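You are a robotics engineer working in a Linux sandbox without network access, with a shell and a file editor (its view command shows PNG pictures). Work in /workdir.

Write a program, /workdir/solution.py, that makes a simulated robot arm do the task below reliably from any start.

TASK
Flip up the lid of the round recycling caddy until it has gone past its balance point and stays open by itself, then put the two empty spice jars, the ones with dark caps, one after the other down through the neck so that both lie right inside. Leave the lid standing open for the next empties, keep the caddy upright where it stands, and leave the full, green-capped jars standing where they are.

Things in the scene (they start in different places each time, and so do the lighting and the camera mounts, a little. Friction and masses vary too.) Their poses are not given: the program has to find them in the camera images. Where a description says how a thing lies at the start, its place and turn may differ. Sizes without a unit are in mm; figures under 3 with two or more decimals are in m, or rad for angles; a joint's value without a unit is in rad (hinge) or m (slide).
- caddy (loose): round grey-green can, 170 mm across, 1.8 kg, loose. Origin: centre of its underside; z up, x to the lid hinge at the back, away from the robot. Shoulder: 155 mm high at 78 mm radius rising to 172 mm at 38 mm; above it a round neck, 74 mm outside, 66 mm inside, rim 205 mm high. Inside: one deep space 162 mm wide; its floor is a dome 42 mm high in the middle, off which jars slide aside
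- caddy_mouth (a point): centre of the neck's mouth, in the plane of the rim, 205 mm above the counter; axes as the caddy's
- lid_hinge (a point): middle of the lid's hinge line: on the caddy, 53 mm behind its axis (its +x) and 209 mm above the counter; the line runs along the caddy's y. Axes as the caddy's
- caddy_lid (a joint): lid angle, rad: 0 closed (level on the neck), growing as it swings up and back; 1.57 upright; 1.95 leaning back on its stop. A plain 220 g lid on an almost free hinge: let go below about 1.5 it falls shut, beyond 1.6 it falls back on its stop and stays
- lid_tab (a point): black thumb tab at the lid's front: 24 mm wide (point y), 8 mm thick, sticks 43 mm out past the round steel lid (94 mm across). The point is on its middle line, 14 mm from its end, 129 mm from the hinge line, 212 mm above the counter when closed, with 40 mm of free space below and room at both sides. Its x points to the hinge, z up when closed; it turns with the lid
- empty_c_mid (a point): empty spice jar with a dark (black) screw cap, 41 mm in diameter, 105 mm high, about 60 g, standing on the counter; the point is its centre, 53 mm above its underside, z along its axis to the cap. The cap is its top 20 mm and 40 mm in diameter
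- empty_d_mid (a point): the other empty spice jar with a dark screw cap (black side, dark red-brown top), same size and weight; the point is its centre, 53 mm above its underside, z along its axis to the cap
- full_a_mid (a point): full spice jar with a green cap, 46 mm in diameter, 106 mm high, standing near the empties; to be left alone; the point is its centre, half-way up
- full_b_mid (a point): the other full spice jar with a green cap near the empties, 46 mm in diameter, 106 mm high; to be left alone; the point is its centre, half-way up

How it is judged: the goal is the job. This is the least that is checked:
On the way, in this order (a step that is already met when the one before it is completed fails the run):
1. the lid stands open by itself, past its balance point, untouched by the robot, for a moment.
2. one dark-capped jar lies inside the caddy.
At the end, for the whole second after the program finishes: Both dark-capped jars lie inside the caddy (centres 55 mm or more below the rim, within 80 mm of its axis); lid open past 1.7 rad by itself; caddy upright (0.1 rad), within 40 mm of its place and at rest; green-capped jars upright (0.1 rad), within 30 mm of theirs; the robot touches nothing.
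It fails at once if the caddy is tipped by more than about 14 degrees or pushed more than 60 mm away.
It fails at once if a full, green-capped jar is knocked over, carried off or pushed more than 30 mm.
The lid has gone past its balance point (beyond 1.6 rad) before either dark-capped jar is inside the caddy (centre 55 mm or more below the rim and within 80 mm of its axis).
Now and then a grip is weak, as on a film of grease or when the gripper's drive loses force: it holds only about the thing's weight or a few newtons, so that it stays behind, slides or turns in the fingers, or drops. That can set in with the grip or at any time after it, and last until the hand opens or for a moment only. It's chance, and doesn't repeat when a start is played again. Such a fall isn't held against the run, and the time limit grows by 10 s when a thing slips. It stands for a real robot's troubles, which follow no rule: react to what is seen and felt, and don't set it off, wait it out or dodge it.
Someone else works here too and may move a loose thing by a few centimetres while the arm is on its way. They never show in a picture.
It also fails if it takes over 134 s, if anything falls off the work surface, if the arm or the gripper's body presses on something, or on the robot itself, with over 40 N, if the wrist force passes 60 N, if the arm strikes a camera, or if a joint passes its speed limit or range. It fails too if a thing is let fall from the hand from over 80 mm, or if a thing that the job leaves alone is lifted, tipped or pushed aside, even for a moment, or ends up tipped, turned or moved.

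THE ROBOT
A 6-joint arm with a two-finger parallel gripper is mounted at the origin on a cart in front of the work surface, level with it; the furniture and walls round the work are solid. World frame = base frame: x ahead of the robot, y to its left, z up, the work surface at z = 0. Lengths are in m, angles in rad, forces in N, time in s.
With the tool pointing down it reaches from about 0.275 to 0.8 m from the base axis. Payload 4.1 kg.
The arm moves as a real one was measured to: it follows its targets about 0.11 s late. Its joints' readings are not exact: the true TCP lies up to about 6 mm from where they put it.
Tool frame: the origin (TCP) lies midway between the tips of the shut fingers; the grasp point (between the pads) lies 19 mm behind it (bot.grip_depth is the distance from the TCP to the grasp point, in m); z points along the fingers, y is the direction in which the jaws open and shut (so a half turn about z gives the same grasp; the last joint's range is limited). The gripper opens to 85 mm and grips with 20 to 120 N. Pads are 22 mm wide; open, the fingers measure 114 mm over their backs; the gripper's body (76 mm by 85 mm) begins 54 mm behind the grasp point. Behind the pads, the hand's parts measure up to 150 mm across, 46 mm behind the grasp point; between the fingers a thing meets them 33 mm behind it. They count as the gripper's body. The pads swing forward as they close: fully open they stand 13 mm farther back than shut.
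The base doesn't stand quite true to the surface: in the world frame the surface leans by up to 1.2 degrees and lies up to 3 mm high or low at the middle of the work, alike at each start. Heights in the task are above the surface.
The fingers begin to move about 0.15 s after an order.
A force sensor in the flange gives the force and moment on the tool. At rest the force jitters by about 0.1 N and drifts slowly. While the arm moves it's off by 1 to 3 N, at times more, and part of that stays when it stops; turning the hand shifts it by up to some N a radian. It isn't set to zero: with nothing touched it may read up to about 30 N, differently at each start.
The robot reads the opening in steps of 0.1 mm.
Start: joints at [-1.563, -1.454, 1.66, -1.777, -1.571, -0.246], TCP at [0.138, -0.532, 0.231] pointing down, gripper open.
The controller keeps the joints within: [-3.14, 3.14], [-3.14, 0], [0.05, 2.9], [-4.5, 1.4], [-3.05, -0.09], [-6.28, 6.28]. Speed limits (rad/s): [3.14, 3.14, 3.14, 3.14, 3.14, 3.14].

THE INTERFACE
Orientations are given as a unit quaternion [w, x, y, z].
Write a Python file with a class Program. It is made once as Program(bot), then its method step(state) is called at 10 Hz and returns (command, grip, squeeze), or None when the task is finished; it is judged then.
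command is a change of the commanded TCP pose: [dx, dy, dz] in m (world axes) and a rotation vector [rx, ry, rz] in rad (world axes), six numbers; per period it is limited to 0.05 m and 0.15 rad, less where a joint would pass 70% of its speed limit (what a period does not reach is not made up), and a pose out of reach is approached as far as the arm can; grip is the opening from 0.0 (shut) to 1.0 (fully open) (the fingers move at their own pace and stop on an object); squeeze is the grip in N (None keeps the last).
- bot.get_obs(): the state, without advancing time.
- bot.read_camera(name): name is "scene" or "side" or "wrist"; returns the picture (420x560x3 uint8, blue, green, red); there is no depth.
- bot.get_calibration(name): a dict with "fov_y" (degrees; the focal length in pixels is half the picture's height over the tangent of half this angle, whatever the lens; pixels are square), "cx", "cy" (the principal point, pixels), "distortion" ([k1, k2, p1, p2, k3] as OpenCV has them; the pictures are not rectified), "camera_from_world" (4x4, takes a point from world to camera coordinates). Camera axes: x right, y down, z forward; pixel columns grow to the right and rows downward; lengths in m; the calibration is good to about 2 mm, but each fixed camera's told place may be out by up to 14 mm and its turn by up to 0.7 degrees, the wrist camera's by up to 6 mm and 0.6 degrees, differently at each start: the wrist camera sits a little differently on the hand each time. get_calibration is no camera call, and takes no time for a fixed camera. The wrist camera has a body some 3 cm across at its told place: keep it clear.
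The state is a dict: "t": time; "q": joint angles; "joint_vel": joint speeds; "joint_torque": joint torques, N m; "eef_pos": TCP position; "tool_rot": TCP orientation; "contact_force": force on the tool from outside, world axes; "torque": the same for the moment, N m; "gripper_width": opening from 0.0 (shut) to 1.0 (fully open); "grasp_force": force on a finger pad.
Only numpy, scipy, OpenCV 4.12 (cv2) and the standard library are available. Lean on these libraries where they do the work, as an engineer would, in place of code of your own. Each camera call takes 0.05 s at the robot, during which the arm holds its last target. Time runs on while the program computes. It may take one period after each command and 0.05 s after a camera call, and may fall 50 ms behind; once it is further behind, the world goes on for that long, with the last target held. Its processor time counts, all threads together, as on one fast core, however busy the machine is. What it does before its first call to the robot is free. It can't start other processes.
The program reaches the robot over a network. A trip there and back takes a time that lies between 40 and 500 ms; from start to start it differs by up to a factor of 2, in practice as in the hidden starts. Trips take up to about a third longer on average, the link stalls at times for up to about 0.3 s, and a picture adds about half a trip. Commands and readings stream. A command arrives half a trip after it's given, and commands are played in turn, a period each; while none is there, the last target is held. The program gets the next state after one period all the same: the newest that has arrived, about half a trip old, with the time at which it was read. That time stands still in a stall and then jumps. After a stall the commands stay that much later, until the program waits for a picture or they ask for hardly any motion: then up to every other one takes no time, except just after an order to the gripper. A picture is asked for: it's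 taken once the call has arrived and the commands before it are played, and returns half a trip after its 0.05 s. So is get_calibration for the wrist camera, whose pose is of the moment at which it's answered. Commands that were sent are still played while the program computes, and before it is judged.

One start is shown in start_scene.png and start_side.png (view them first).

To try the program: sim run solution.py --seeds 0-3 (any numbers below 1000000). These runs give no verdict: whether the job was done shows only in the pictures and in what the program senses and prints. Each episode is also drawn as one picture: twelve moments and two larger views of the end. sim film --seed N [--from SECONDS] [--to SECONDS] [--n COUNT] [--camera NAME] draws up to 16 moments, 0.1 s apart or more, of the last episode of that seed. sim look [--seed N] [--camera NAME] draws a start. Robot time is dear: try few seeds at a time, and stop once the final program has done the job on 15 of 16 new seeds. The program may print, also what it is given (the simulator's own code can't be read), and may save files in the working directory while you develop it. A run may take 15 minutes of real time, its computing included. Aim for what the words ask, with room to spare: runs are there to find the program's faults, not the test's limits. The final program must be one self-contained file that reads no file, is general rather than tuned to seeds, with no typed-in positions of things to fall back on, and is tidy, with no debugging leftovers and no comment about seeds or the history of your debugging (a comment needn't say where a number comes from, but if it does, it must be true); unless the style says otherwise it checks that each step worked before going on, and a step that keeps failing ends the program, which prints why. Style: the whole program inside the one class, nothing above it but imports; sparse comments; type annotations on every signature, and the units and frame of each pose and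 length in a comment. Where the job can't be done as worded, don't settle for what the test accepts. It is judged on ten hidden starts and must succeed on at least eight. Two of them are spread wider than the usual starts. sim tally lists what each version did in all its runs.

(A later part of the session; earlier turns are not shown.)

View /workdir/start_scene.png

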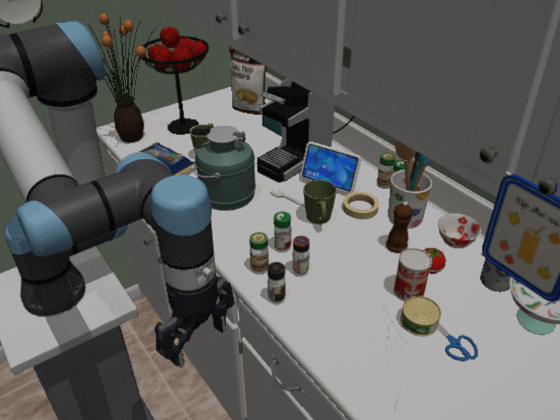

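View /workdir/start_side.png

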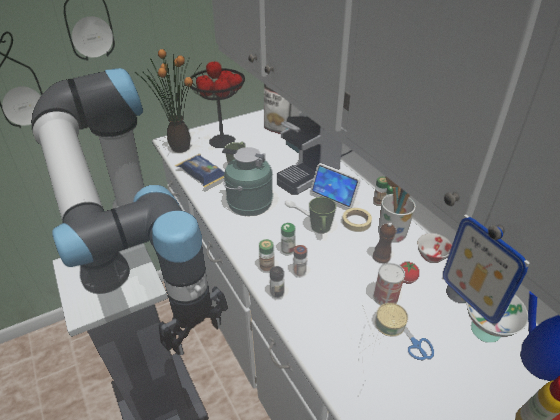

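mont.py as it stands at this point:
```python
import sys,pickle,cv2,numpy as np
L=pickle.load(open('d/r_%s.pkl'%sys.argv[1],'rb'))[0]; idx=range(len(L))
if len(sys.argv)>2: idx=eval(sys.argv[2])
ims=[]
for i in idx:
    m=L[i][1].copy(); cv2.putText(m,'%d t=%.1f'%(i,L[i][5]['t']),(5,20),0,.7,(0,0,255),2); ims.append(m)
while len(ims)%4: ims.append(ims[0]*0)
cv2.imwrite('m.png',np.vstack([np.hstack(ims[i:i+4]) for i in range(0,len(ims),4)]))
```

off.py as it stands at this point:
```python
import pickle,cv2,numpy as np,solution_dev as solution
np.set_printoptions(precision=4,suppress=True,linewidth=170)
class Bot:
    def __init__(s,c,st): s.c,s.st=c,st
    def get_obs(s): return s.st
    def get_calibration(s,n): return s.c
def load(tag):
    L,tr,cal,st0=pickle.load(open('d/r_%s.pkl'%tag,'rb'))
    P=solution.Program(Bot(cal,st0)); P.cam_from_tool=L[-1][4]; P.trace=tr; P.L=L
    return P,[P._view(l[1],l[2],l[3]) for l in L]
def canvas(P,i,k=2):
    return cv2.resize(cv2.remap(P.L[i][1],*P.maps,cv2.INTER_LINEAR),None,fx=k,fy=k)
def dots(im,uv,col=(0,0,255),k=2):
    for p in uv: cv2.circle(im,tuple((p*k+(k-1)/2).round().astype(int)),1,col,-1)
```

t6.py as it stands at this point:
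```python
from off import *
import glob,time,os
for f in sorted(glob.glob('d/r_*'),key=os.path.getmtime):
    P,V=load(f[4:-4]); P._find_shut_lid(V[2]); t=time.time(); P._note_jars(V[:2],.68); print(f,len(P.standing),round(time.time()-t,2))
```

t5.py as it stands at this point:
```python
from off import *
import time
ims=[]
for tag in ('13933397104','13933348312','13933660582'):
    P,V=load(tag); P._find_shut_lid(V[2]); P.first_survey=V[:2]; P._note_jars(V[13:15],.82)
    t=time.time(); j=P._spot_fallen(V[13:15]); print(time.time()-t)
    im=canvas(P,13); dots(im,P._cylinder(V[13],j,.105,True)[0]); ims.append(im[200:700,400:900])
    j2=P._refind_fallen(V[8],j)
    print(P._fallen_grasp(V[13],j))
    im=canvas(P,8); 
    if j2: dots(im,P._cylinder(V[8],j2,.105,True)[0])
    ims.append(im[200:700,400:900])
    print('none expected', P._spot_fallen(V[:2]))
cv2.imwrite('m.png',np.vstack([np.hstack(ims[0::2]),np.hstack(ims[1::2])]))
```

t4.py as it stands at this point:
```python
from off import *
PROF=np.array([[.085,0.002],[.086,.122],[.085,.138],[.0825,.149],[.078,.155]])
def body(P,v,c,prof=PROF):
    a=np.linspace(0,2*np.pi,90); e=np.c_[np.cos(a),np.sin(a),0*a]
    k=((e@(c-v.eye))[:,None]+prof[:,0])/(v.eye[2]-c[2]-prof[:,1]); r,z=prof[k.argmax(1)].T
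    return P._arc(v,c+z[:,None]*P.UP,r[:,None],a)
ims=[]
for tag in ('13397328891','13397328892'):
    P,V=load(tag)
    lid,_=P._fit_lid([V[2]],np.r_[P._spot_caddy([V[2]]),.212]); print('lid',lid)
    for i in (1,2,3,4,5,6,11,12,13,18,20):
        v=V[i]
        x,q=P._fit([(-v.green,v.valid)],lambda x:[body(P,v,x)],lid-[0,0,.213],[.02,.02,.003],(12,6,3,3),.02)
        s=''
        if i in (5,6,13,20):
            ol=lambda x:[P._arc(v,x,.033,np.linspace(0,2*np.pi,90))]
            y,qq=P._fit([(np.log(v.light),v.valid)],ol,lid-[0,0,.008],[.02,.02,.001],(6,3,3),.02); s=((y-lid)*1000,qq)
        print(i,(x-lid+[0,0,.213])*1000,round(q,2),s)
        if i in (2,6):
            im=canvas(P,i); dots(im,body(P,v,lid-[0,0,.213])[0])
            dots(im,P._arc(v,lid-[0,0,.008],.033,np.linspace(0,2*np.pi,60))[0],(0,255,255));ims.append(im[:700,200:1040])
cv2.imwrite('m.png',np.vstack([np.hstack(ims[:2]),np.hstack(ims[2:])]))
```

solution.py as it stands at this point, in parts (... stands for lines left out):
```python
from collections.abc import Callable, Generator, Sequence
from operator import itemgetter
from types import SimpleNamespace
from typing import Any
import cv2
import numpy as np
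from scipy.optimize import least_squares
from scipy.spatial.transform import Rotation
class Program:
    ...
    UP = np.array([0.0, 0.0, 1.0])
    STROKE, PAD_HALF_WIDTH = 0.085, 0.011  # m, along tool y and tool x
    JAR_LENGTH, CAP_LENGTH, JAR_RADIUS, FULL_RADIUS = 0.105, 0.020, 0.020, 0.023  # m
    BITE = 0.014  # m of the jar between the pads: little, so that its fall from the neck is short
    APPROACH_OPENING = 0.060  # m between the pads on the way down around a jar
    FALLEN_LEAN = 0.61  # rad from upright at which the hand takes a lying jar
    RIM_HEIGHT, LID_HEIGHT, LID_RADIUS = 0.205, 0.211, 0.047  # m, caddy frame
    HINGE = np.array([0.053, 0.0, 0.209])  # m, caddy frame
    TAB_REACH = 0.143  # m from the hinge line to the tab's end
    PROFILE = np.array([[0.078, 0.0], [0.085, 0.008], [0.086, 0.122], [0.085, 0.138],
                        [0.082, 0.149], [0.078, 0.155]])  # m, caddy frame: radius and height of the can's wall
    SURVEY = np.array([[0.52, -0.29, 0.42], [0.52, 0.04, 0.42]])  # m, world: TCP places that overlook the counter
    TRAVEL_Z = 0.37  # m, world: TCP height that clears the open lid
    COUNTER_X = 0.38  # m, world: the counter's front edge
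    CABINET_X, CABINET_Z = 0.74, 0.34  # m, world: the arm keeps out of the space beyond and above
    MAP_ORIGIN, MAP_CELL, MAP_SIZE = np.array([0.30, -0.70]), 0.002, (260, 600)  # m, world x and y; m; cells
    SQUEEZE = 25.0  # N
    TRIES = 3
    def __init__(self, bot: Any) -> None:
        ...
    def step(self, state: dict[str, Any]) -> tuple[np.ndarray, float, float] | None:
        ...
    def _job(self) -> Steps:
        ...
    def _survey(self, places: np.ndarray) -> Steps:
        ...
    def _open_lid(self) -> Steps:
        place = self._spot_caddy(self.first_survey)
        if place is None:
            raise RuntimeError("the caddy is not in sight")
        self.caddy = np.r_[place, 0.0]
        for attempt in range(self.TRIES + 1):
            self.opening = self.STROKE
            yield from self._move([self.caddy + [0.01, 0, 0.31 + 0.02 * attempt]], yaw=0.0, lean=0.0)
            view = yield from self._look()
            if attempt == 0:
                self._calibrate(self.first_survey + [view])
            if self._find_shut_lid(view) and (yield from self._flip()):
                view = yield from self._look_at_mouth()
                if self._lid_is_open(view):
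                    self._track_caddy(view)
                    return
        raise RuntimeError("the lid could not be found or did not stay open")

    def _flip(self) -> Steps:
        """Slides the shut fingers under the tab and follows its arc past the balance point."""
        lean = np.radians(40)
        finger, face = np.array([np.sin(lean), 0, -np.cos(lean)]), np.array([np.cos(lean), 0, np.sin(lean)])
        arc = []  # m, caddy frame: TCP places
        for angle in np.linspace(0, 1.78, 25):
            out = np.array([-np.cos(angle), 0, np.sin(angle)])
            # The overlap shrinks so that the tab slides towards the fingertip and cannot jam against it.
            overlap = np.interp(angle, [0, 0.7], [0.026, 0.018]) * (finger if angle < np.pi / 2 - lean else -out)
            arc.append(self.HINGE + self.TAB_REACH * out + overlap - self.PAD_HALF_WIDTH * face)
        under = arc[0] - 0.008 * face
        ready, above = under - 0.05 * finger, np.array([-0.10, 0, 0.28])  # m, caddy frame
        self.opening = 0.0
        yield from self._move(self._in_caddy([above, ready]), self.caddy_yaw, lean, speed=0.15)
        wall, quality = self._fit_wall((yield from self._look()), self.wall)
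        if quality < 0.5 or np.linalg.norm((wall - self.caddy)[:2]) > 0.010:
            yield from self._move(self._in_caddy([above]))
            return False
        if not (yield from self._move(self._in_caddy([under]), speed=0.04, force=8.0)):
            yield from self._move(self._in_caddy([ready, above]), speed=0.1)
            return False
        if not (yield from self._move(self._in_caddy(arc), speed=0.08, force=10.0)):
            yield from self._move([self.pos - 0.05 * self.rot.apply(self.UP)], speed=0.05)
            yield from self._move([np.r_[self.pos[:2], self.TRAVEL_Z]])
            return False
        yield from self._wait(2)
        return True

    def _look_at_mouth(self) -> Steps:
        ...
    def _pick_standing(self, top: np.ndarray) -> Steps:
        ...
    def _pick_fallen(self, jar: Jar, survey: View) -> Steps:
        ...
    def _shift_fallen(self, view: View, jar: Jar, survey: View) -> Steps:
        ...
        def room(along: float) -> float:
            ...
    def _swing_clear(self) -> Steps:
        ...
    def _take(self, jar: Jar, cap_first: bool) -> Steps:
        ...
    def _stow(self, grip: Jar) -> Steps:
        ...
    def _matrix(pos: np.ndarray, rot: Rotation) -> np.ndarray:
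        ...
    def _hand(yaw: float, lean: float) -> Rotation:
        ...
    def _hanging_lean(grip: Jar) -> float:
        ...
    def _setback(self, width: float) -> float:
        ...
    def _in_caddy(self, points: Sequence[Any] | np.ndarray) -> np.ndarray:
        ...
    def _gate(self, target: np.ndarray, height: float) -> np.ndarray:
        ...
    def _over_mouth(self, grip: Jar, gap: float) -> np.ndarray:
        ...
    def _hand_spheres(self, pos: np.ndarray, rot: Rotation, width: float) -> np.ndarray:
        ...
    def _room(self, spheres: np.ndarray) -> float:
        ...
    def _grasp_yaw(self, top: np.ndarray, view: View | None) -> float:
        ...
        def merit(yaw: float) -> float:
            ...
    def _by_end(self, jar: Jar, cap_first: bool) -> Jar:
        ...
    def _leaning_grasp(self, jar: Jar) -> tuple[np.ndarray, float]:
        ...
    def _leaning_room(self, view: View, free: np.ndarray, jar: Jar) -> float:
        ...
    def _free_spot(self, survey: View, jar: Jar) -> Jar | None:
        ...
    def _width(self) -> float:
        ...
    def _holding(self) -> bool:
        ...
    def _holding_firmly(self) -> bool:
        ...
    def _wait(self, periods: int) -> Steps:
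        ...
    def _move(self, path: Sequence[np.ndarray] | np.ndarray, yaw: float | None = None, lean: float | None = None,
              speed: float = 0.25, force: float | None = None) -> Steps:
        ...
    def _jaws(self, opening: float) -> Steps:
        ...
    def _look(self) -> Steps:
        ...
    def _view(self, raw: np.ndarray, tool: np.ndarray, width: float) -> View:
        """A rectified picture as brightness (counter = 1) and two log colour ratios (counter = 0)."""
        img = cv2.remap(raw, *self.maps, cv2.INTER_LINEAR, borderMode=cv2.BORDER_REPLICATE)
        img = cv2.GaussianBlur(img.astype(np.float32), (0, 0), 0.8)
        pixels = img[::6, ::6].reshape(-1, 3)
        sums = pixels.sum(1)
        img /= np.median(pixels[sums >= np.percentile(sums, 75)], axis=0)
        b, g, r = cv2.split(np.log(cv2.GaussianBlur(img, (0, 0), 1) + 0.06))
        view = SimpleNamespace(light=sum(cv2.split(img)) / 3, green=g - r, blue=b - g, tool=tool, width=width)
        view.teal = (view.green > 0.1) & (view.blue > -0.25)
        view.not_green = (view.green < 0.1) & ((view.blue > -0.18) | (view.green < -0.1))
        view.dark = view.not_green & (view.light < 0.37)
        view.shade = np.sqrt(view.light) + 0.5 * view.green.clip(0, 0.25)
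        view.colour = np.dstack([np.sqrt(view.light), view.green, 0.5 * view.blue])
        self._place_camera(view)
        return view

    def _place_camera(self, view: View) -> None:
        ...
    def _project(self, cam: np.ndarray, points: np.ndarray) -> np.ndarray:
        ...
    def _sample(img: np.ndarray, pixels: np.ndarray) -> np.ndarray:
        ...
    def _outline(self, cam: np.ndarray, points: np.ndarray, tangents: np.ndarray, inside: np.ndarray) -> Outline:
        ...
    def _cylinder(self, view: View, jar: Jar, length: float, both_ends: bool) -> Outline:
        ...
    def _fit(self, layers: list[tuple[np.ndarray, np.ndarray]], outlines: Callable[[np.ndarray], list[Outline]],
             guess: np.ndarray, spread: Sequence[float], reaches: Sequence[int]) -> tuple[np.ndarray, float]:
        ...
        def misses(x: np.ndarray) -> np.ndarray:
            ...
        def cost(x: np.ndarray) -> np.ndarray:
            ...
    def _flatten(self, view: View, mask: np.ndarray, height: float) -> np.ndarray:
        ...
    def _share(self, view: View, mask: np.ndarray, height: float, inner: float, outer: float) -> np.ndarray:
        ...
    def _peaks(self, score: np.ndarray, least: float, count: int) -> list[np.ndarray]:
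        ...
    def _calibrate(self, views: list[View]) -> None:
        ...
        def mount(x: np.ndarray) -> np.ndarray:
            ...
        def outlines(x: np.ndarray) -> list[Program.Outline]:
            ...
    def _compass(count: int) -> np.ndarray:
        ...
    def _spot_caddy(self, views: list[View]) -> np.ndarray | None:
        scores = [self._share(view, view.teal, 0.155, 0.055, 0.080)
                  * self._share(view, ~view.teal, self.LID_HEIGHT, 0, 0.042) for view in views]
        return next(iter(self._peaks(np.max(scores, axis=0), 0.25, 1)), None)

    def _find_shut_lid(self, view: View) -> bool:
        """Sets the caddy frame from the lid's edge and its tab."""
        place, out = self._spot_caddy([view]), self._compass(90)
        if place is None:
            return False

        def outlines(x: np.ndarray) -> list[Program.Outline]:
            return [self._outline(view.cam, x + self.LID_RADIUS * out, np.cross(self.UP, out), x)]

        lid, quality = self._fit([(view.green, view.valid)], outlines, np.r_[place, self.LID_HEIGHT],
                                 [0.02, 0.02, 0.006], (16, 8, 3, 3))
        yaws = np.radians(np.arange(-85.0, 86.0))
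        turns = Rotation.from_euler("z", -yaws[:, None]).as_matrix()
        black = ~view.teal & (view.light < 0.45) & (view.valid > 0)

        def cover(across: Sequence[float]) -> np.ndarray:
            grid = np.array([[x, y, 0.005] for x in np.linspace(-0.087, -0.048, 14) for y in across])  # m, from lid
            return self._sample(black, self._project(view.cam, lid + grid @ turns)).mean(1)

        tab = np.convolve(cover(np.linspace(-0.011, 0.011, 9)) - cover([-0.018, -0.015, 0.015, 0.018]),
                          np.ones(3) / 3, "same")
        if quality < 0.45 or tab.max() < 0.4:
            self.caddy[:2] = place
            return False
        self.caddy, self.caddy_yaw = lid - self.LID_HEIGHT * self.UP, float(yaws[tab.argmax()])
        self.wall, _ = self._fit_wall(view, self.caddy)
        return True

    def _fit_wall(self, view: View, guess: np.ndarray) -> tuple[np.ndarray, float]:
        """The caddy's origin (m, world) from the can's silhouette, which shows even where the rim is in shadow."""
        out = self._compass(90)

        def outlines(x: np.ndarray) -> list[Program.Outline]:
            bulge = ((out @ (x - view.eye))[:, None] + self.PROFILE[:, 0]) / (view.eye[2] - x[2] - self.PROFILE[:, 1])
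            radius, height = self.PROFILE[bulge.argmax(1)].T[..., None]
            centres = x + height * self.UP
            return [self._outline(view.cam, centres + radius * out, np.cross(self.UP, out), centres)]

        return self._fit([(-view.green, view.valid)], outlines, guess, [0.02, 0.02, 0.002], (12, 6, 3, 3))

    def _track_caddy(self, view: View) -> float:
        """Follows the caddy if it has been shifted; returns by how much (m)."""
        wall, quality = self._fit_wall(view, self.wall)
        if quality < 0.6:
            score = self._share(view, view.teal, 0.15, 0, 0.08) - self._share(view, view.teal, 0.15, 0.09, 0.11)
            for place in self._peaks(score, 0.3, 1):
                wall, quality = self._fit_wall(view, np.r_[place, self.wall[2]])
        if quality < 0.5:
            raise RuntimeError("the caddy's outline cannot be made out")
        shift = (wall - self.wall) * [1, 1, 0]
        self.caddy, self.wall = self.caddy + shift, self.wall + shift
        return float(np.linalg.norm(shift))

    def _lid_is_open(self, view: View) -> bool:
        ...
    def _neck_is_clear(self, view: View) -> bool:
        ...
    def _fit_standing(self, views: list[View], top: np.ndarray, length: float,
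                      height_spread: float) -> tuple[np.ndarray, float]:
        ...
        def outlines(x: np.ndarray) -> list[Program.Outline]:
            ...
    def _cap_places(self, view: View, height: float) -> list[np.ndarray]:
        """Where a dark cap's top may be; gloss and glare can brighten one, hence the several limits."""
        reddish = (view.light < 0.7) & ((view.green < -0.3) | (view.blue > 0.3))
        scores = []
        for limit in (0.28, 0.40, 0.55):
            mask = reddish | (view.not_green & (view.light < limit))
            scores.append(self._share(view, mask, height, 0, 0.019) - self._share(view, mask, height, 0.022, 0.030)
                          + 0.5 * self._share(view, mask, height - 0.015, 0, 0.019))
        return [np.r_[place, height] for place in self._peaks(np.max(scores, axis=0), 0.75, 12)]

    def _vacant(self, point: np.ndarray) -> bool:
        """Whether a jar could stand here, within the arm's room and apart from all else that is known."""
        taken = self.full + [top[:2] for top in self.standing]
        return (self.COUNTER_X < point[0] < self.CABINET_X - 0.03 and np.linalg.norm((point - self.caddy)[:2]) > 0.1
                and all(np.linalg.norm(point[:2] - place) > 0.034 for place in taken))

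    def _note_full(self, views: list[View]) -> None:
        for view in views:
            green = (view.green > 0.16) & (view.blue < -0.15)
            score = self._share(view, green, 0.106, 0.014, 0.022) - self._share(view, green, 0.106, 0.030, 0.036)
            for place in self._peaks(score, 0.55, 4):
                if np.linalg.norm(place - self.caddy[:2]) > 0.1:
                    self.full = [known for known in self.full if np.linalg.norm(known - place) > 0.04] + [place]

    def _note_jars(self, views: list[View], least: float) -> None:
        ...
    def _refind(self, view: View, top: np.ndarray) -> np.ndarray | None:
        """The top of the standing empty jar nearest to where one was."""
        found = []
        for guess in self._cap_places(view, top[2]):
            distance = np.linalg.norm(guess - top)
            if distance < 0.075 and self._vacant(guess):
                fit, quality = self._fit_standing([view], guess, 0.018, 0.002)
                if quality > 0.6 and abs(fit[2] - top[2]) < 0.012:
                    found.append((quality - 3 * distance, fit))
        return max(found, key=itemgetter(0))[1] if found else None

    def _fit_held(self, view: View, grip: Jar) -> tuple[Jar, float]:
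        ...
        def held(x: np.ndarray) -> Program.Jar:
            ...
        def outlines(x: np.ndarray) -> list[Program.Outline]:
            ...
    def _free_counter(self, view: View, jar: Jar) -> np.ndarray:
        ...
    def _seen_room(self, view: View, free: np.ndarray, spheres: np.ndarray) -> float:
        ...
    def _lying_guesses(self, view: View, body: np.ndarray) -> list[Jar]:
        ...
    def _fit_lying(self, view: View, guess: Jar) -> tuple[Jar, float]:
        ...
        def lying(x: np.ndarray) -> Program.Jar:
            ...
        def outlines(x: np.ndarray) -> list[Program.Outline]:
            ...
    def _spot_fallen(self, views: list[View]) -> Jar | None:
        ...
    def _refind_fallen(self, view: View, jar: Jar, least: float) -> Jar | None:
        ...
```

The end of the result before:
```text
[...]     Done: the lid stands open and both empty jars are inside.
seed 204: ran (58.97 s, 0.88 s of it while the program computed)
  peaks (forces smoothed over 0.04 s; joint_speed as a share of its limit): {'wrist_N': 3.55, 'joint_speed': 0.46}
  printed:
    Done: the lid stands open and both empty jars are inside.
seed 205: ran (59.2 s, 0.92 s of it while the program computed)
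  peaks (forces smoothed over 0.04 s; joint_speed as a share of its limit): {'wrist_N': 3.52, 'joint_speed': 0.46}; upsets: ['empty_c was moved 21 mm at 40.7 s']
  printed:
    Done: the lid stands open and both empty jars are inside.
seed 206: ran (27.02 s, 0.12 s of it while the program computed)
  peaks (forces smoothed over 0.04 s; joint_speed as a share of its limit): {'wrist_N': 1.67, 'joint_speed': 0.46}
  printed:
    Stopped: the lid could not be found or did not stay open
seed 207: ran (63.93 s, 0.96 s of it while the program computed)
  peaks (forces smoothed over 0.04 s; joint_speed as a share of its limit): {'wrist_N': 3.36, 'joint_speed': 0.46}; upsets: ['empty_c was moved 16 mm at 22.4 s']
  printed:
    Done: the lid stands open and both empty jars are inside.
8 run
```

```bash
cd /workdir; cat solution_dev.py devtail.py > dev.py; sim run dev.py --seeds 206 | cut -c1-250 | tee o.txt; python mont.py $(grep TAG o.txt | awk '{print $2}')
```

View /workdir/m.png

```text
seed 206: ran (27.07 s, 0.06 s of it while the program computed)
  peaks (forces smoothed over 0.04 s; joint_speed as a share of its limit): {'wrist_N': 1.79, 'joint_speed': 0.46}
  printed:
    calib [-0.1707 -2.541   1.1298 -3.8938 -0.5888 -6.3943] 1.0
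    lid [0.575  0.1408 0.2141] 0.7777777777777778 -0.17453292519943295 0.8364852070808411
    wall [ 1.4899 -0.1282 -1.6584] 0.4
    lid [0.5749 0.1408 0.2141] 0.7666666666666667 -0.17453292519943295 0.8304281632105509
    wall [ 1.5147 -0.1498 -1.6607] 0.4222222222222222
    lid [0.5748 0.1409 0.2143] 0.7888888888888889 -0.15707963267948966 0.8134488066037495
    wall [ 1.8541 -0.0348 -2.0053] 0.4222222222222222
    lid [0.5747 0.1409 0.2144] 0.7888888888888889 -0.15707963267948966 0.7904401818911233
    wall [ 2.0854 -0.2103 -2.3615] 0.4222222222222222
    Stopped: the lid could not be found or did not stay open
    TAG 15051616264 10
seed 206 drawn, picture: /workdir/pics/film_37_206.png
1 run
```

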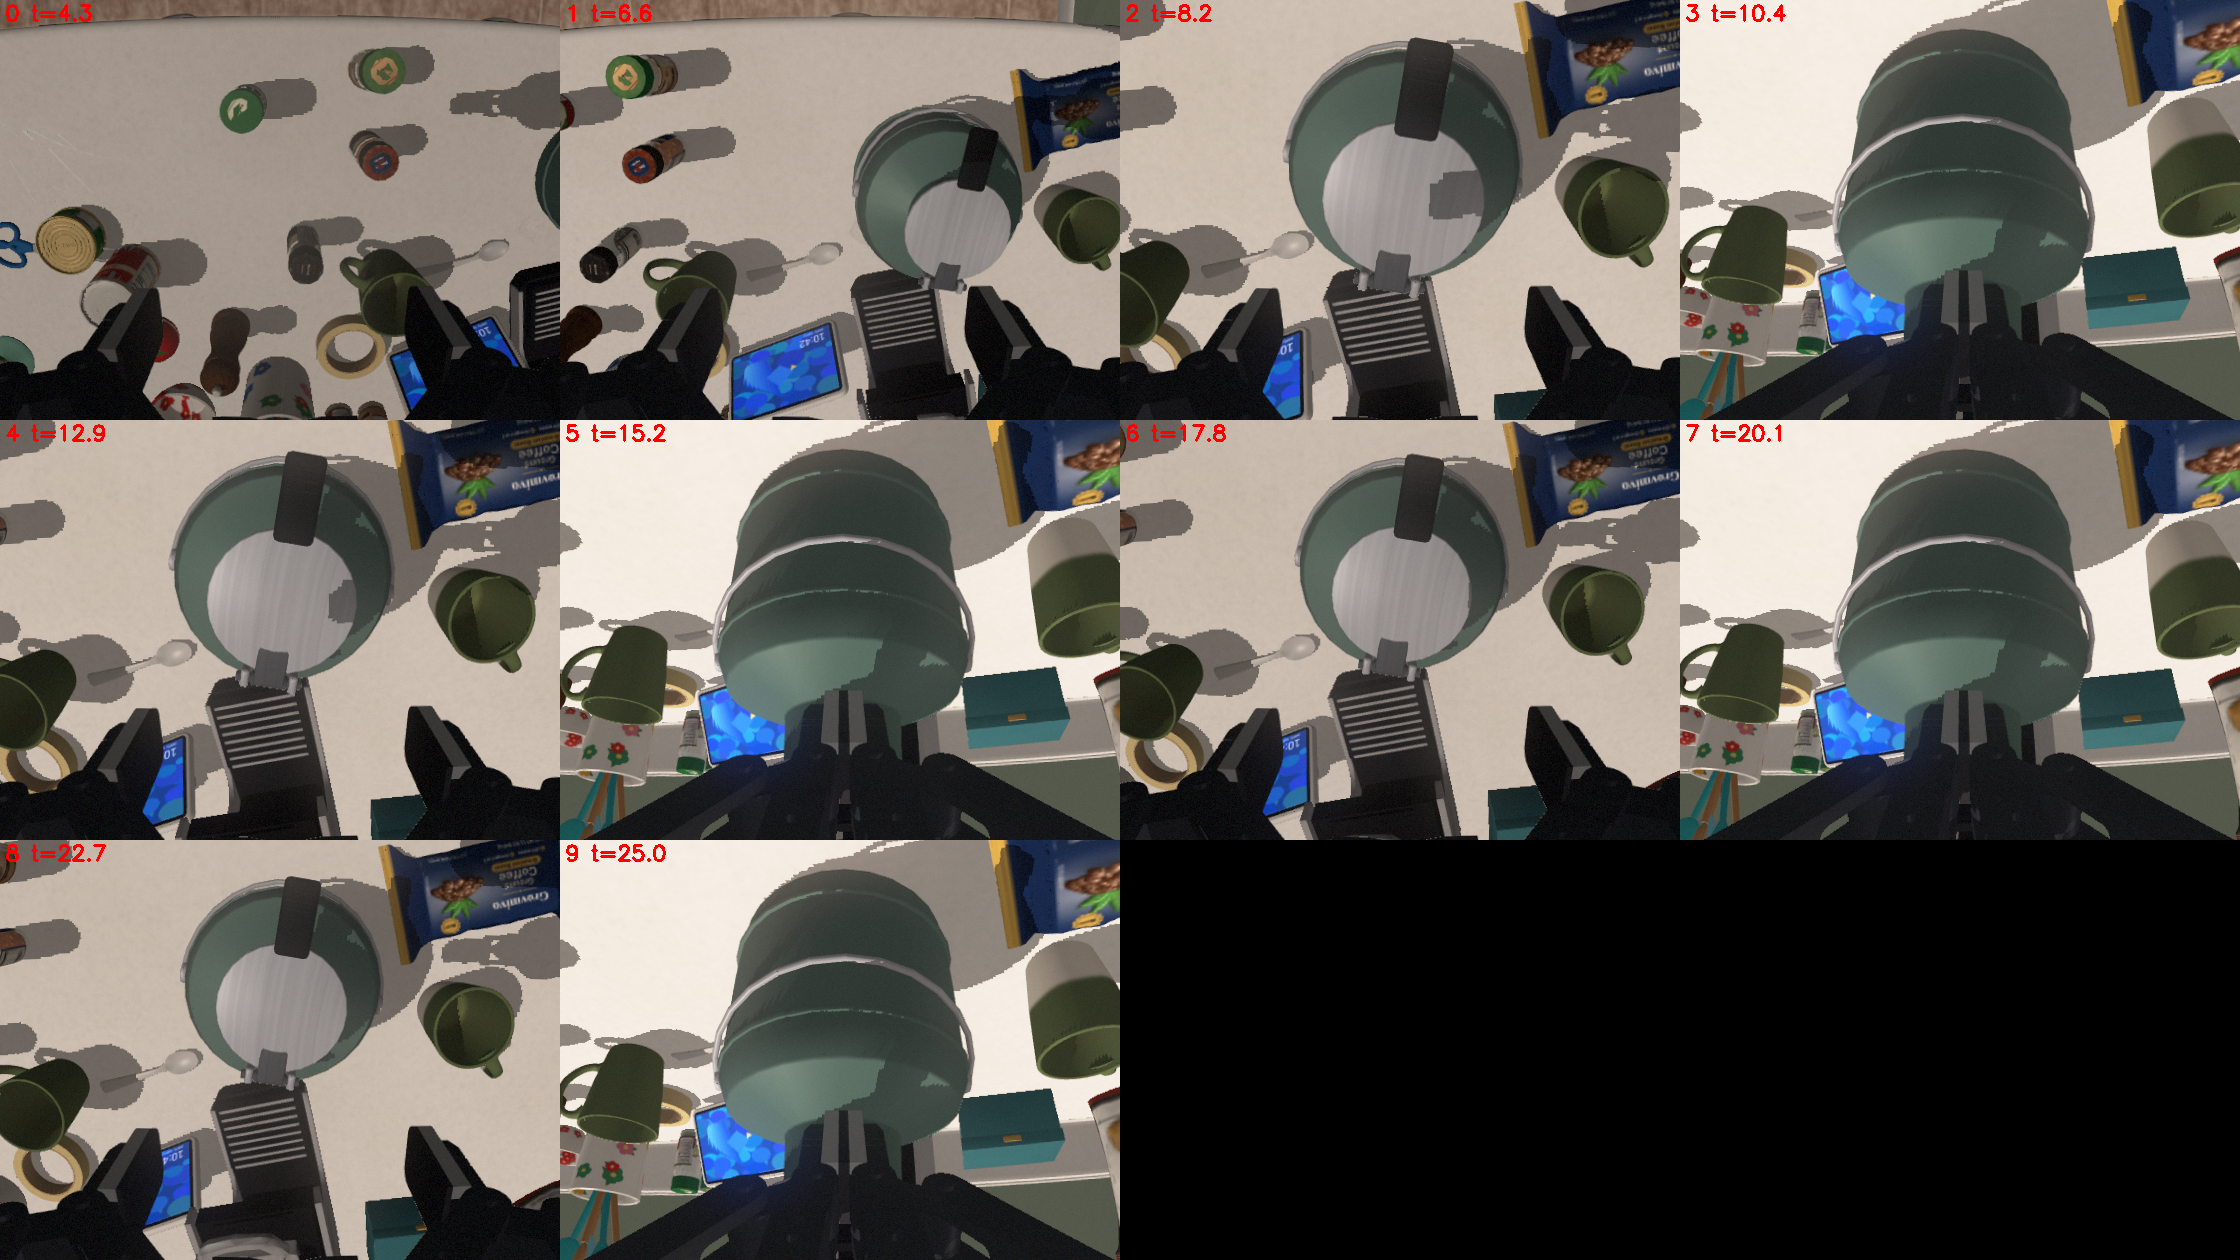

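```bash
cd /workdir; python - <<'E'
s=open('solution_dev.py').read()
def rep(a,b):
    global s
    assert s.count(a)==1,(s.count(a),a); s=s.replace(a,b)
rep("self._fit([(-view.green, view.valid)], outlines","self._fit([(0.25 * np.sqrt(view.light) - view.green, view.valid)], outlines")
rep("""            if self._find_shut_lid(view) and (yield from self._flip()):
""","""            earlier = self.caddy.copy()
            found = self._find_shut_lid(view)
            settled = attempt > 0 and np.linalg.norm((self.caddy - earlier)[:2]) < 0.003
            if found and (yield from self._flip(settled)):
""")
rep('''    def _flip(self) -> Steps:
        """Slides the shut fingers under the tab and follows its arc past the balance point."""
''','''    def _flip(self, settled: bool) -> Steps:
        """Slides the shut fingers under the tab and follows its arc past the balance point.

        It backs off if the caddy seems to have moved; `settled` says that two looks from above have agreed.
        """
''')
rep("if quality < 0.5 or np.linalg.norm((wall - self.caddy)[:2]) > 0.010:","if not settled and (quality < 0.5 or np.linalg.norm((wall - self.caddy)[:2]) > 0.010):")
open('solution_dev.py','w').write(s)
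E
cat > t7.py <<'E'
from off import *
import glob,os,sys,io,contextlib
from types import SimpleNamespace as NS
def hz(raw,a):
    f=raw.astype(np.float32); b=cv2.resize(cv2.GaussianBlur(cv2.resize(f,(70,52),interpolation=cv2.INTER_AREA),(0,0),9),(560,420))
    return np.clip(f*(1-a)+a*b*1.2,0,255).astype(np.uint8)
tags=['13933660582','13933348312','13933397104','14207816710','14207902714','14207814700','14454023029','14454204505','14454195827','14454006303','15051616264']
for a in (0,.15,.3):
  print('haze',a)
  for tag in tags:
    P,V=load(tag); V=[P._view(hz(l[1],a),l[2],l[3]) for l in P.L]; o=io.StringIO(); r=[]
    with contextlib.redirect_stdout(o):
        ok=P._find_shut_lid(V[2]); r+=[P._spot_caddy(V[:2]) is not None,ok,o.getvalue().split(']')[-1].split()[::2] if ok else 0]
        r[-1]=[round(float(x),2) for x in r[-1]] if ok else o.getvalue()
        w,q=P._fit_wall(V[3],P.wall); r+=['side',round(np.linalg.norm((w-P.caddy)[:2])*1000,1),round(q,2)]
        P._note_jars(V[:2],.75); r+=['jars',len(P.standing),len(P.full)]
        if tag!='15051616264':
            r+=['open',P._lid_is_open(V[4]),round(P._fit_wall(V[4],P.wall)[1],2)]
            for i,v in enumerate(V):
                p=v.tool[:3,3]
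                if abs(v.tool[2,2])>.999:
                  if abs(v.width-.06)<.002 and .11<p[2]<.135:
                    sv=P.standing; P.standing=[]; r.append('H' if P._refind(v,p-[0,0,.018]) is not None else 'miss'); P.standing=sv
                  if abs(v.width-.0393)<.001:
                    r.append(round(P._fit_held(v,NS(end=np.array([0,0,-.016]),axis=np.array([0,0,1.]),cap_first=True))[1],2))
                    if p[2]>.3: w,q=P._fit_wall(v,P.wall); r+=['w',round(np.linalg.norm((w-P.wall)[:2])*1000,1),round(q,2)]
                  if abs(v.width-.044)<.003 and p[2]>.36: r+=['neck',P._neck_is_clear(v),P._lid_is_open(v)]
    print(tag,*r)
E
python t7.py
```

```text
haze 0
13933660582 True True [0.82, 0.89] side 1.8 0.78 jars 2 2 open True 0.89 H 0.67 H 0.67 0.59 w 0.2 0.82 neck True True
13933348312 True True [0.8, 0.9] side 4.1 0.76 jars 2 2 open True 0.93 H 0.78 H 0.7 0.57 w 0.1 0.84 neck True True
13933397104 True True [0.8, 0.92] side 3.5 0.76 jars 2 2 open True 0.9 H 0.68 H 0.61 0.47 w 0.5 0.8 neck True True
14207816710 True True [0.8, 0.89] side 2.5 0.69 jars 2 2 open True 0.9 H 0.76 H 0.73 0.49 w 0.7 0.85 neck True True
14207902714 True True [0.8, 0.93] side 3.3 0.76 jars 2 2 open True 0.9 H H 0.78 H 0.71 0.85 w 0.8 0.79 neck True True
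14207814700 True True [0.8, 0.85] side 2.4 0.78 jars 2 2 open True 0.9 H 0.75 H 0.65 0.58 w 1.3 0.84 neck True True
14454023029 True True [0.8, 0.87] side 2.2 0.78 jars 2 2 open True 0.9 H 0.75 H 0.76 H 0.63 0.58 w 1.2 0.83 neck True True
14454204505 True True [0.8, 0.9] side 2.9 0.78 jars 2 2 open True 0.9 H 0.71 H 0.75 0.78 w 0.8 0.88 neck True True neck True True
14454195827 True True [0.8, 0.92] side 2.5 0.71 jars 2 2 open True 0.89 H 0.68 H 0.75 0.58 w 1.0 0.82 neck True True neck True True
14454006303 True True [0.78, 0.83] side 2.9 0.82 jars 2 2 open True 0.9 H H 0.65 H 0.72 0.81 w 0.6 0.84 neck True True neck True True
15051616264 True True [0.78, 0.84] side 3.3 0.73 jars 2 2
haze 0.15
13933660582 True True [0.8, 0.92] side 3.6 0.84 jars 2 2 open True 0.9 H 0.64 H 0.61 0.59 w 0.2 0.81 neck True True
13933348312 True True [0.8, 0.4] side 3.8 0.78 jars 2 2 open True 0.93 H 0.82 H 0.71 0.54 w 0.1 0.84 neck True True
13933397104 True True [0.8, 0.87] side 3.1 0.76 jars 2 2 open True 0.9 H 0.67 H 0.61 0.38 w 0.6 0.8 neck True True
14207816710 True True [0.8, 0.9] side 2.2 0.73 jars 2 2 open True 0.9 H 0.77 H 0.67 0.36 w 0.7 0.85 neck True True
14207902714 False False  side 0.0 0.0 jars 2 2 open False 0.0 H H 0.78 H 0.73 0.85 w 0.0 0.0 neck True False
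14207814700 True True [0.78, 0.91] side 2.1 0.78 jars 2 2 open True 0.9 H 0.76 H 0.66 0.45 w 1.3 0.83 neck True True
14454023029 True True [0.79, 0.89] side 2.1 0.78 jars 2 2 open True 0.9 H 0.75 H 0.76 H 0.62 0.48 w 1.3 0.83 neck True True
14454204505 True True [0.8, 0.92] side 2.6 0.76 jars 2 2 open True 0.9 H 0.71 H 0.75 0.76 w 0.9 0.89 neck True True neck True True
14454195827 True True [0.8, 0.94] side 3.0 0.82 jars 2 2 open True 0.89 miss 0.65 H 0.73 0.5 w 1.0 0.82 neck True True neck True True
14454006303 True True [0.78, 0.76] side 2.7 0.82 jars 2 1 open True 0.89 H H 0.65 H 0.72 0.83 w 0.6 0.83 neck True True neck True True
15051616264 True True [0.76, 0.81] side 3.0 0.71 jars 2 2
haze 0.3
13933660582 True True [0.8, 0.87] side 3.3 0.84 jars 2 2 open True 0.9 H 0.63 H 0.74 0.52 w 0.3 0.82 neck True True
13933348312 False False  side 0.0 0.0 jars 2 1 open False 0.0 H 0.82 H 0.66 0.46 w 0.0 0.0 neck True False
13933397104 True False  side 0.0 0.0 jars 2 1 open False 0.0 H 0.65 H 0.57 0.36 w 0.0 0.0 neck True False
14207816710 True False lid [0.5496 0.0831 0.213 ] 0.7888888888888889 -0.5410520681182421 0.28989245494206745
 side 560.3 0.0 jars 2 2 open False 0.0 H 0.77 H 0.63 0.4 w 0.0 0.0 neck True False
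14207902714 False False  side 0.0 0.0 jars 2 1 open False 0.0 H H 0.78 H 0.72 0.84 w 0.0 0.0 neck True False
14207814700 True True [0.74, 0.93] side 1.6 0.8 jars 2 2 open True 0.9 H 0.76 H 0.65 0.39 w 1.3 0.84 neck True True
14454023029 True True [0.79, 0.96] side 1.7 0.76 jars 2 2 open True 0.9 H 0.76 H 0.78 H 0.63 0.4 w 1.4 0.84 neck True True
14454204505 True True [0.8, 0.94] side 2.5 0.76 jars 2 2 open True 0.9 H 0.7 H 0.74 0.75 w 0.9 0.89 neck True True neck True True
14454195827 True True [0.78, 0.84] side 2.6 0.82 jars 2 1 open True 0.89 H 0.64 H 0.71 0.41 w 1.0 0.82 neck True True neck True True
14454006303 False False  side 0.0 0.0 jars 2 1 open False 0.0 H H 0.63 H 0.74 0.72 w 0.0 0.0 neck True False neck True False
15051616264 True True [0.56, 0.8] side 4.5 0.67 jars 2 2
/workdir/solution_dev.py:757: RuntimeWarning: invalid value encountered in scalar divide
  print('open', self._sample(view.teal, rim).mean(), ring / seal)  # DEV
```

```bash
cd /workdir; python - <<'E'
s=open('solution_dev.py').read()
def rep(a,b):
    global s
    assert s.count(a)==1,(s.count(a),a); s=s.replace(a,b)
rep("        view.teal = (view.green > 0.1) & (view.blue > -0.25)\n","")
rep("""        scores = [self._share(view, view.teal, 0.155, 0.055, 0.080)
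                  * self._share(view, ~view.teal, self.LID_HEIGHT, 0, 0.042) for view in views]
        return next(iter(self._peaks(np.max(scores, axis=0), 0.25, 1)), None)
""","""        \"\"\"A grey disc on a green ring (m, world x and y); haze can pale the green, hence the several limits.\"\"\"
        scores = []
        for view in views:
            for limit in (0.10, 0.055, 0.03):
                teal = (view.green > limit) & (view.blue > -0.25)
                ring = self._share(view, teal, 0.155, 0.055, 0.080) - self._share(view, teal, 0.155, 0.10, 0.12)
                scores.append(ring * self._share(view, ~teal, self.LID_HEIGHT, 0, 0.042))
        return next(iter(self._peaks(np.max(scores, axis=0), 0.2, 1)), None)

    def _teal(self, view: View) -> np.ndarray:
        \"\"\"The pixels that have the can's colour, judged against its shoulder in this very picture.\"\"\"
        shoulder = self._project(view.cam, self.caddy + 0.068 * self._compass(48) + 0.16 * self.UP)
        limit = np.clip(0.5 * np.percentile(self._sample(view.green, shoulder), 60), 0.025, 0.1)
        return (view.green > limit) & (view.blue > -0.25)
""")
rep("""        if place is None:
            return False

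""","""        if place is None:
            return False
        self.caddy[:2] = place

""")
rep("            self.caddy[:2] = place\n            return False","            return False")
rep("black = ~view.teal & (view.light < 0.45)","black = ~self._teal(view) & (view.light < 0.6)")
rep("""            score = self._share(view, view.teal, 0.15, 0, 0.08) - self._share(view, view.teal, 0.15, 0.09, 0.11)
""","""            teal = self._teal(view)
            score = self._share(view, teal, 0.15, 0, 0.08) - self._share(view, teal, 0.15, 0.09, 0.11)
""")
s=s.replace("view.teal","self._teal(view)")
rep("""        return bool(self._sample(~self._teal(view), self._project(view.cam, places[:, None] + disc)).mean(1).max() < 0.95)""",
"""        filled = self._sample(~self._teal(view), self._project(view.cam, places[:, None] + disc)).mean(1)
        return bool(filled.max() < 0.95)""")
rep("""            green = (view.green > 0.16) & (view.blue < -0.15)
            score = self._share(view, green, 0.106, 0.014, 0.022) - self._share(view, green, 0.106, 0.030, 0.036)
""","""            masks = [(view.green > limit) & (view.blue < -limit) for limit in (0.16, 0.09)]
            score = np.max([self._share(view, green, 0.106, 0.014, 0.022) - self._share(view, green, 0.106, 0.030, 0.036)
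                            for green in masks], axis=0)
""".replace("score = np.max([self._share(view, green,","score = np.max([self._share(view, mask,").replace("self._share(view, green,","self._share(view, mask,").replace("for green in masks","for mask in masks"))
open('solution_dev.py','w').write(s)
E
python t7.py; python - <<'E'
from off import *
import importlib
exec(open('t7.py').read().split("tags=")[0])
P,V=load('14454195827'); P._find_shut_lid(V[2])
for i,l in enumerate(P.L[:8]):
    v=P._view(hz(l[1],.15),l[2],l[3]); p=v.tool[:3,3]
    if abs(v.width-.06)<.002 and .11<p[2]<.135: print(i,p,P._cap_places(v,.105),P._refind(v,p-[0,0,.018]))
E
```

```text
haze 0
13933660582 True True [0.82, 0.85] side 1.8 0.78 jars 2 2 open True 0.89 H 0.67 H 0.67 0.59 w 0.2 0.82 neck True True
13933348312 True True [0.8, 0.82] side 4.1 0.76 jars 2 3 open True 0.93 H 0.78 H 0.7 0.57 w 0.1 0.84 neck True True
13933397104 True True [0.8, 0.88] side 3.3 0.76 jars 2 2 open True 0.9 H 0.68 H 0.61 0.47 w 0.5 0.8 neck True True
14207816710 True True [0.8, 0.86] side 2.5 0.73 jars 2 2 open True 0.9 H 0.76 H 0.73 0.49 w 0.7 0.87 neck True True
14207902714 True True [0.8, 0.91] side 3.4 0.78 jars 2 3 open True 0.88 H H 0.78 H 0.71 0.85 w 0.7 0.79 neck True True
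14207814700 True True [0.79, 0.65] side 2.5 0.73 jars 2 5 open True 0.9 H 0.75 H 0.65 0.58 w 1.3 0.84 neck True True
14454023029 True True [0.8, 0.68] side 2.4 0.76 jars 2 6 open True 0.9 H 0.75 H 0.76 H 0.63 0.58 w 1.2 0.83 neck True True
14454204505 True True [0.8, 0.86] side 2.9 0.78 jars 2 4 open True 0.9 H 0.71 H 0.75 0.78 w 0.8 0.88 neck True True neck True True
14454195827 True True [0.8, 0.86] side 3.5 0.82 jars 2 2 open True 0.89 H 0.68 H 0.75 0.58 w 1.0 0.82 neck True True neck True True
14454006303 True True [0.78, 0.8] side 2.9 0.82 jars 2 2 open True 0.9 H H 0.65 H 0.72 0.81 w 0.6 0.83 neck True True neck True True
15051616264 True True [0.78, 0.81] side 3.4 0.71 jars 2 4
haze 0.15
13933660582 True True [0.8, 0.88] side 3.6 0.84 jars 2 2 open True 0.9 H 0.64 H 0.61 0.59 w 0.2 0.81 neck True True
13933348312 True True [0.8, 0.83] side 3.9 0.78 jars 2 2 open True 0.93 H 0.82 H 0.71 0.54 w 0.2 0.84 neck True True
13933397104 True True [0.8, 0.89] side 3.1 0.76 jars 2 2 open True 0.9 H 0.67 H 0.61 0.38 w 0.6 0.8 neck True True
14207816710 True True [0.8, 0.88] side 2.2 0.73 jars 2 2 open True 0.9 H 0.77 H 0.67 0.36 w 0.7 0.85 neck True True
14207902714 True True [0.8, 0.93] side 4.3 0.8 jars 2 2 open True 0.9 H H 0.78 H 0.73 0.85 w 0.8 0.79 neck True True
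14207814700 True True [0.78, 0.68] side 2.1 0.78 jars 2 3 open True 0.9 H 0.76 H 0.66 0.45 w 1.3 0.83 neck True True
14454023029 True True [0.79, 0.7] side 2.1 0.78 jars 2 3 open True 0.9 H 0.75 H 0.76 H 0.62 0.48 w 1.3 0.83 neck True True
14454204505 True True [0.8, 0.88] side 2.6 0.76 jars 2 2 open True 0.9 H 0.71 H 0.75 0.76 w 0.9 0.89 neck True True neck True True
14454195827 True True [0.8, 0.85] side 3.1 0.82 jars 2 2 open True 0.89 miss 0.65 H 0.73 0.5 w 1.0 0.82 neck True True neck True True
14454006303 True True [0.78, 0.78] side 2.6 0.82 jars 2 2 open True 0.89 H H 0.65 H 0.72 0.83 w 0.6 0.83 neck True True neck True True
15051616264 True True [0.76, 0.81] side 3.3 0.71 jars 2 2
haze 0.3
13933660582 True True [0.8, 0.91] side 3.3 0.84 jars 2 2 open True 0.9 H 0.63 H 0.74 0.52 w 0.3 0.81 neck True True
13933348312 True True [0.8, 0.84] side 3.5 0.78 jars 2 2 open True 0.9 H 0.82 H 0.66 0.46 w 0.2 0.84 neck True True
13933397104 True True [0.8, 0.9] side 3.0 0.76 jars 2 2 open True 0.87 H 0.65 H 0.57 0.36 w 0.6 0.8 neck True True
14207816710 True True [0.79, 0.89] side 2.1 0.73 jars 2 2 open True 0.9 H 0.77 H 0.63 0.4 w 0.7 0.85 neck True True
14207902714 True True [0.8, 0.94] side 3.8 0.84 jars 2 2 open True 0.9 H H 0.78 H 0.72 0.84 w 0.8 0.78 neck True True
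14207814700 True True [0.74, 0.84] side 1.6 0.8 jars 2 2 open True 0.9 H 0.76 H 0.65 0.39 w 1.3 0.84 neck True True
14454023029 True True [0.79, 0.83] side 1.9 0.78 jars 2 2 open True 0.9 H 0.76 H 0.78 H 0.63 0.4 w 1.3 0.84 neck True True
14454204505 True True [0.8, 0.88] side 2.5 0.76 jars 2 2 open True 0.9 H 0.7 H 0.74 0.75 w 0.8 0.89 neck True True neck True True
14454195827 True True [0.78, 0.81] side 2.6 0.82 jars 2 2 open True 0.89 H 0.64 H 0.71 0.41 w 1.0 0.82 neck True True neck True True
14454006303 True True [0.72, 0.8] side 2.5 0.82 jars 2 2 open True 0.87 H H 0.63 H 0.74 0.72 w 0.6 0.82 neck True True neck True True
15051616264 True True [0.54, 0.82] side 4.4 0.64 jars 2 2
lid [0.5704 0.1321 0.2136] 0.8 -0.5934119456780721 0.8556909163792927
refind 0.040084402356280836 [ 0.5338 -0.2186  0.1061] 0.5
refind 0.018254012326912837 [ 0.4743 -0.1993  0.1055] 0.25
6 [ 0.4923 -0.1959  0.124 ] [array([ 0.53 , -0.214,  0.105]), array([ 0.474, -0.196,  0.105])] None
```

```bash
cd /workdir; python - <<'E'
s=open('solution_dev.py').read()
def rep(a,b):
    global s
    assert s.count(a)==1,(s.count(a),a); s=s.replace(a,b)
a=s.index("            masks = [(view.green > limit)"); b=s.index("            for place in self._peaks(score, 0.55, 4)")
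s=s[:a]+"""            green = (view.green > 0.16) & (view.blue < -0.15)
            score = self._share(view, green, 0.106, 0.014, 0.022) - self._share(view, green, 0.106, 0.030, 0.036)
"""+s[b:]
a=s.index("        scores = []\n        for limit in (0.28"); b=s.index("    def _vacant")
s=s[:a]+"""        places = []
        for limit in (0.28, 0.40, 0.55):
            mask = reddish | (view.not_green & (view.light < limit))
            score = (self._share(view, mask, height, 0, 0.019) - self._share(view, mask, height, 0.022, 0.030)
                     + 0.5 * self._share(view, mask, height - 0.015, 0, 0.019))
            places += [place for place in self._peaks(score, 0.75, 10)
                       if all(np.linalg.norm(place - known) > 0.005 for known in places)]
        return [np.r_[place, height] for place in places]

"""+s[b:]
rep("for guess in self._cap_places(view, top[2]):","for guess in [top] + self._cap_places(view, top[2]):")
rep("""            distance = np.linalg.norm(guess - top)
            if distance < 0.075 and self._vacant(guess):""","""            if np.linalg.norm(guess - top) < 0.075 and self._vacant(guess):""")
rep("found.append((quality - 3 * distance, fit))","found.append((quality - 2 * np.linalg.norm(fit - top), fit))")
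open('solution_dev.py','w').write(s)
E
python t7.py | cut -c1-150; python t6.py | grep -e ^fits -e pkl | python -c "
import sys
for l in sys.stdin:
    if l.startswith('fits'):
        f=sorted(eval(l[5:]),key=lambda x:-x[1]); keep=[]
        for p,q in f:
            if all(abs(p[0]-k[0][0])+abs(p[1]-k[0][1])>.035 for k in keep): keep.append((p,q))
        print(keep[:4],end=' ')
    else: print(l.split()[1:])
"
python - <<'E' | grep -e refind -e case
from off import *
import numpy as np
for tag,i,old in (('14454006303',6,[.6084,-.2453,.105]),('14207902714',6,[.4313,-.3297,.105]),('13397328892',8,[.641,-.303,.106])):
    P,V=load(tag); P._find_shut_lid(V[2]); print('case moved',P._refind(V[i],np.array(old)))
E
```

```text
haze 0
[([0.47, -0.26], 1.0), ([0.54, -0.32], 0.87), ([0.67, -0.49], 0.56), ([0.56, -0.17], 0.52)] ['2', '0.38']
[([0.64, -0.3], 0.95), ([0.54, -0.35], 0.88), ([0.61, -0.41], 0.63), ([0.44, -0.23], 0.6)] ['2', '0.43']
[([0.6, -0.27], 0.98), ([0.56, -0.18], 0.98), ([0.69, 0.07], 0.52), ([0.67, -0.49], 0.47)] ['2', '0.33']
[([0.6, -0.2], 0.98), ([0.59, -0.42], 0.93), ([0.67, -0.48], 0.43), ([0.68, 0.13], 0.43)] ['2', '0.33']
[([0.47, -0.27], 1.0), ([0.6, -0.17], 1.0), ([0.68, -0.49], 0.57), ([0.46, -0.23], 0.43)] ['2', '0.34']
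[([0.43, -0.48], 0.97), ([0.47, -0.19], 0.95), ([0.68, -0.49], 0.52), ([0.69, 0.07], 0.5)] ['2', '0.37']
[([0.43, -0.33], 0.97), ([0.45, -0.16], 0.95), ([0.67, -0.49], 0.54), ([0.53, -0.16], 0.47)] ['2', '0.36']
[([0.61, -0.25], 0.97), ([0.49, -0.09], 0.92), ([0.68, 0.13], 0.5), ([0.67, -0.49], 0.46)] ['2', '0.4']
[([0.43, -0.21], 0.95), ([0.49, -0.38], 0.9), ([0.69, 0.07], 0.47), ([0.67, -0.49], 0.44)] ['2', '0.37']
[([0.43, -0.21], 0.95), ([0.49, -0.38], 0.88), ([0.6, -0.19], 0.53), ([0.67, -0.49], 0.47)] ['2', '0.33']
[([0.56, -0.26], 0.97), ([0.52, -0.11], 0.95), ([0.66, -0.48], 0.5), ([0.64, -0.52], 0.48)] ['2', '0.37']
[([0.49, -0.2], 1.0), ([0.53, -0.43], 0.93), ([0.67, -0.49], 0.55), ([0.57, -0.19], 0.45)] ['2', '0.3']
[([0.61, -0.25], 0.97), ([0.49, -0.09], 0.92), ([0.68, 0.13], 0.53), ([0.58, -0.19], 0.43)] ['2', '0.37']
[([0.44, -0.29], 1.0), ([0.58, -0.36], 0.92), ([0.67, -0.49], 0.57), ([0.69, 0.07], 0.45)] ['2', '0.32']
[([0.54, -0.18], 0.98), ([0.66, -0.26], 0.97), ([0.47, -0.25], 0.79), ([0.44, -0.15], 0.77)] ['2', '0.45']
Traceback (most recent call last):
  File "/workdir/t7.py", line 23, in <module>
    sv=P.standing; P.standing=[]; r.append('H' if P._refind(v,p-[0,0,.018]) is not None else 'miss'); P.standing=sv
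                                                  ~~~~~~~~~^^^^^^^^^^^^^^^^
  File "/workdir/solution_dev.py", line 836, in _refind
    print('refind', distance, fit, quality)  # DEV
                    ^^^^^^^^
NameError: name 'distance' is not defined. Did you mean: 'isinstance'?
Traceback (most recent call last):
  File "<stdin>", line 4, in <module>
  File "/workdir/solution_dev.py", line 836, in _refind
    print('refind', distance, fit, quality)  # DEV
                    ^^^^^^^^
NameError: name 'distance' is not defined. Did you mean: 'isinstance'?
```

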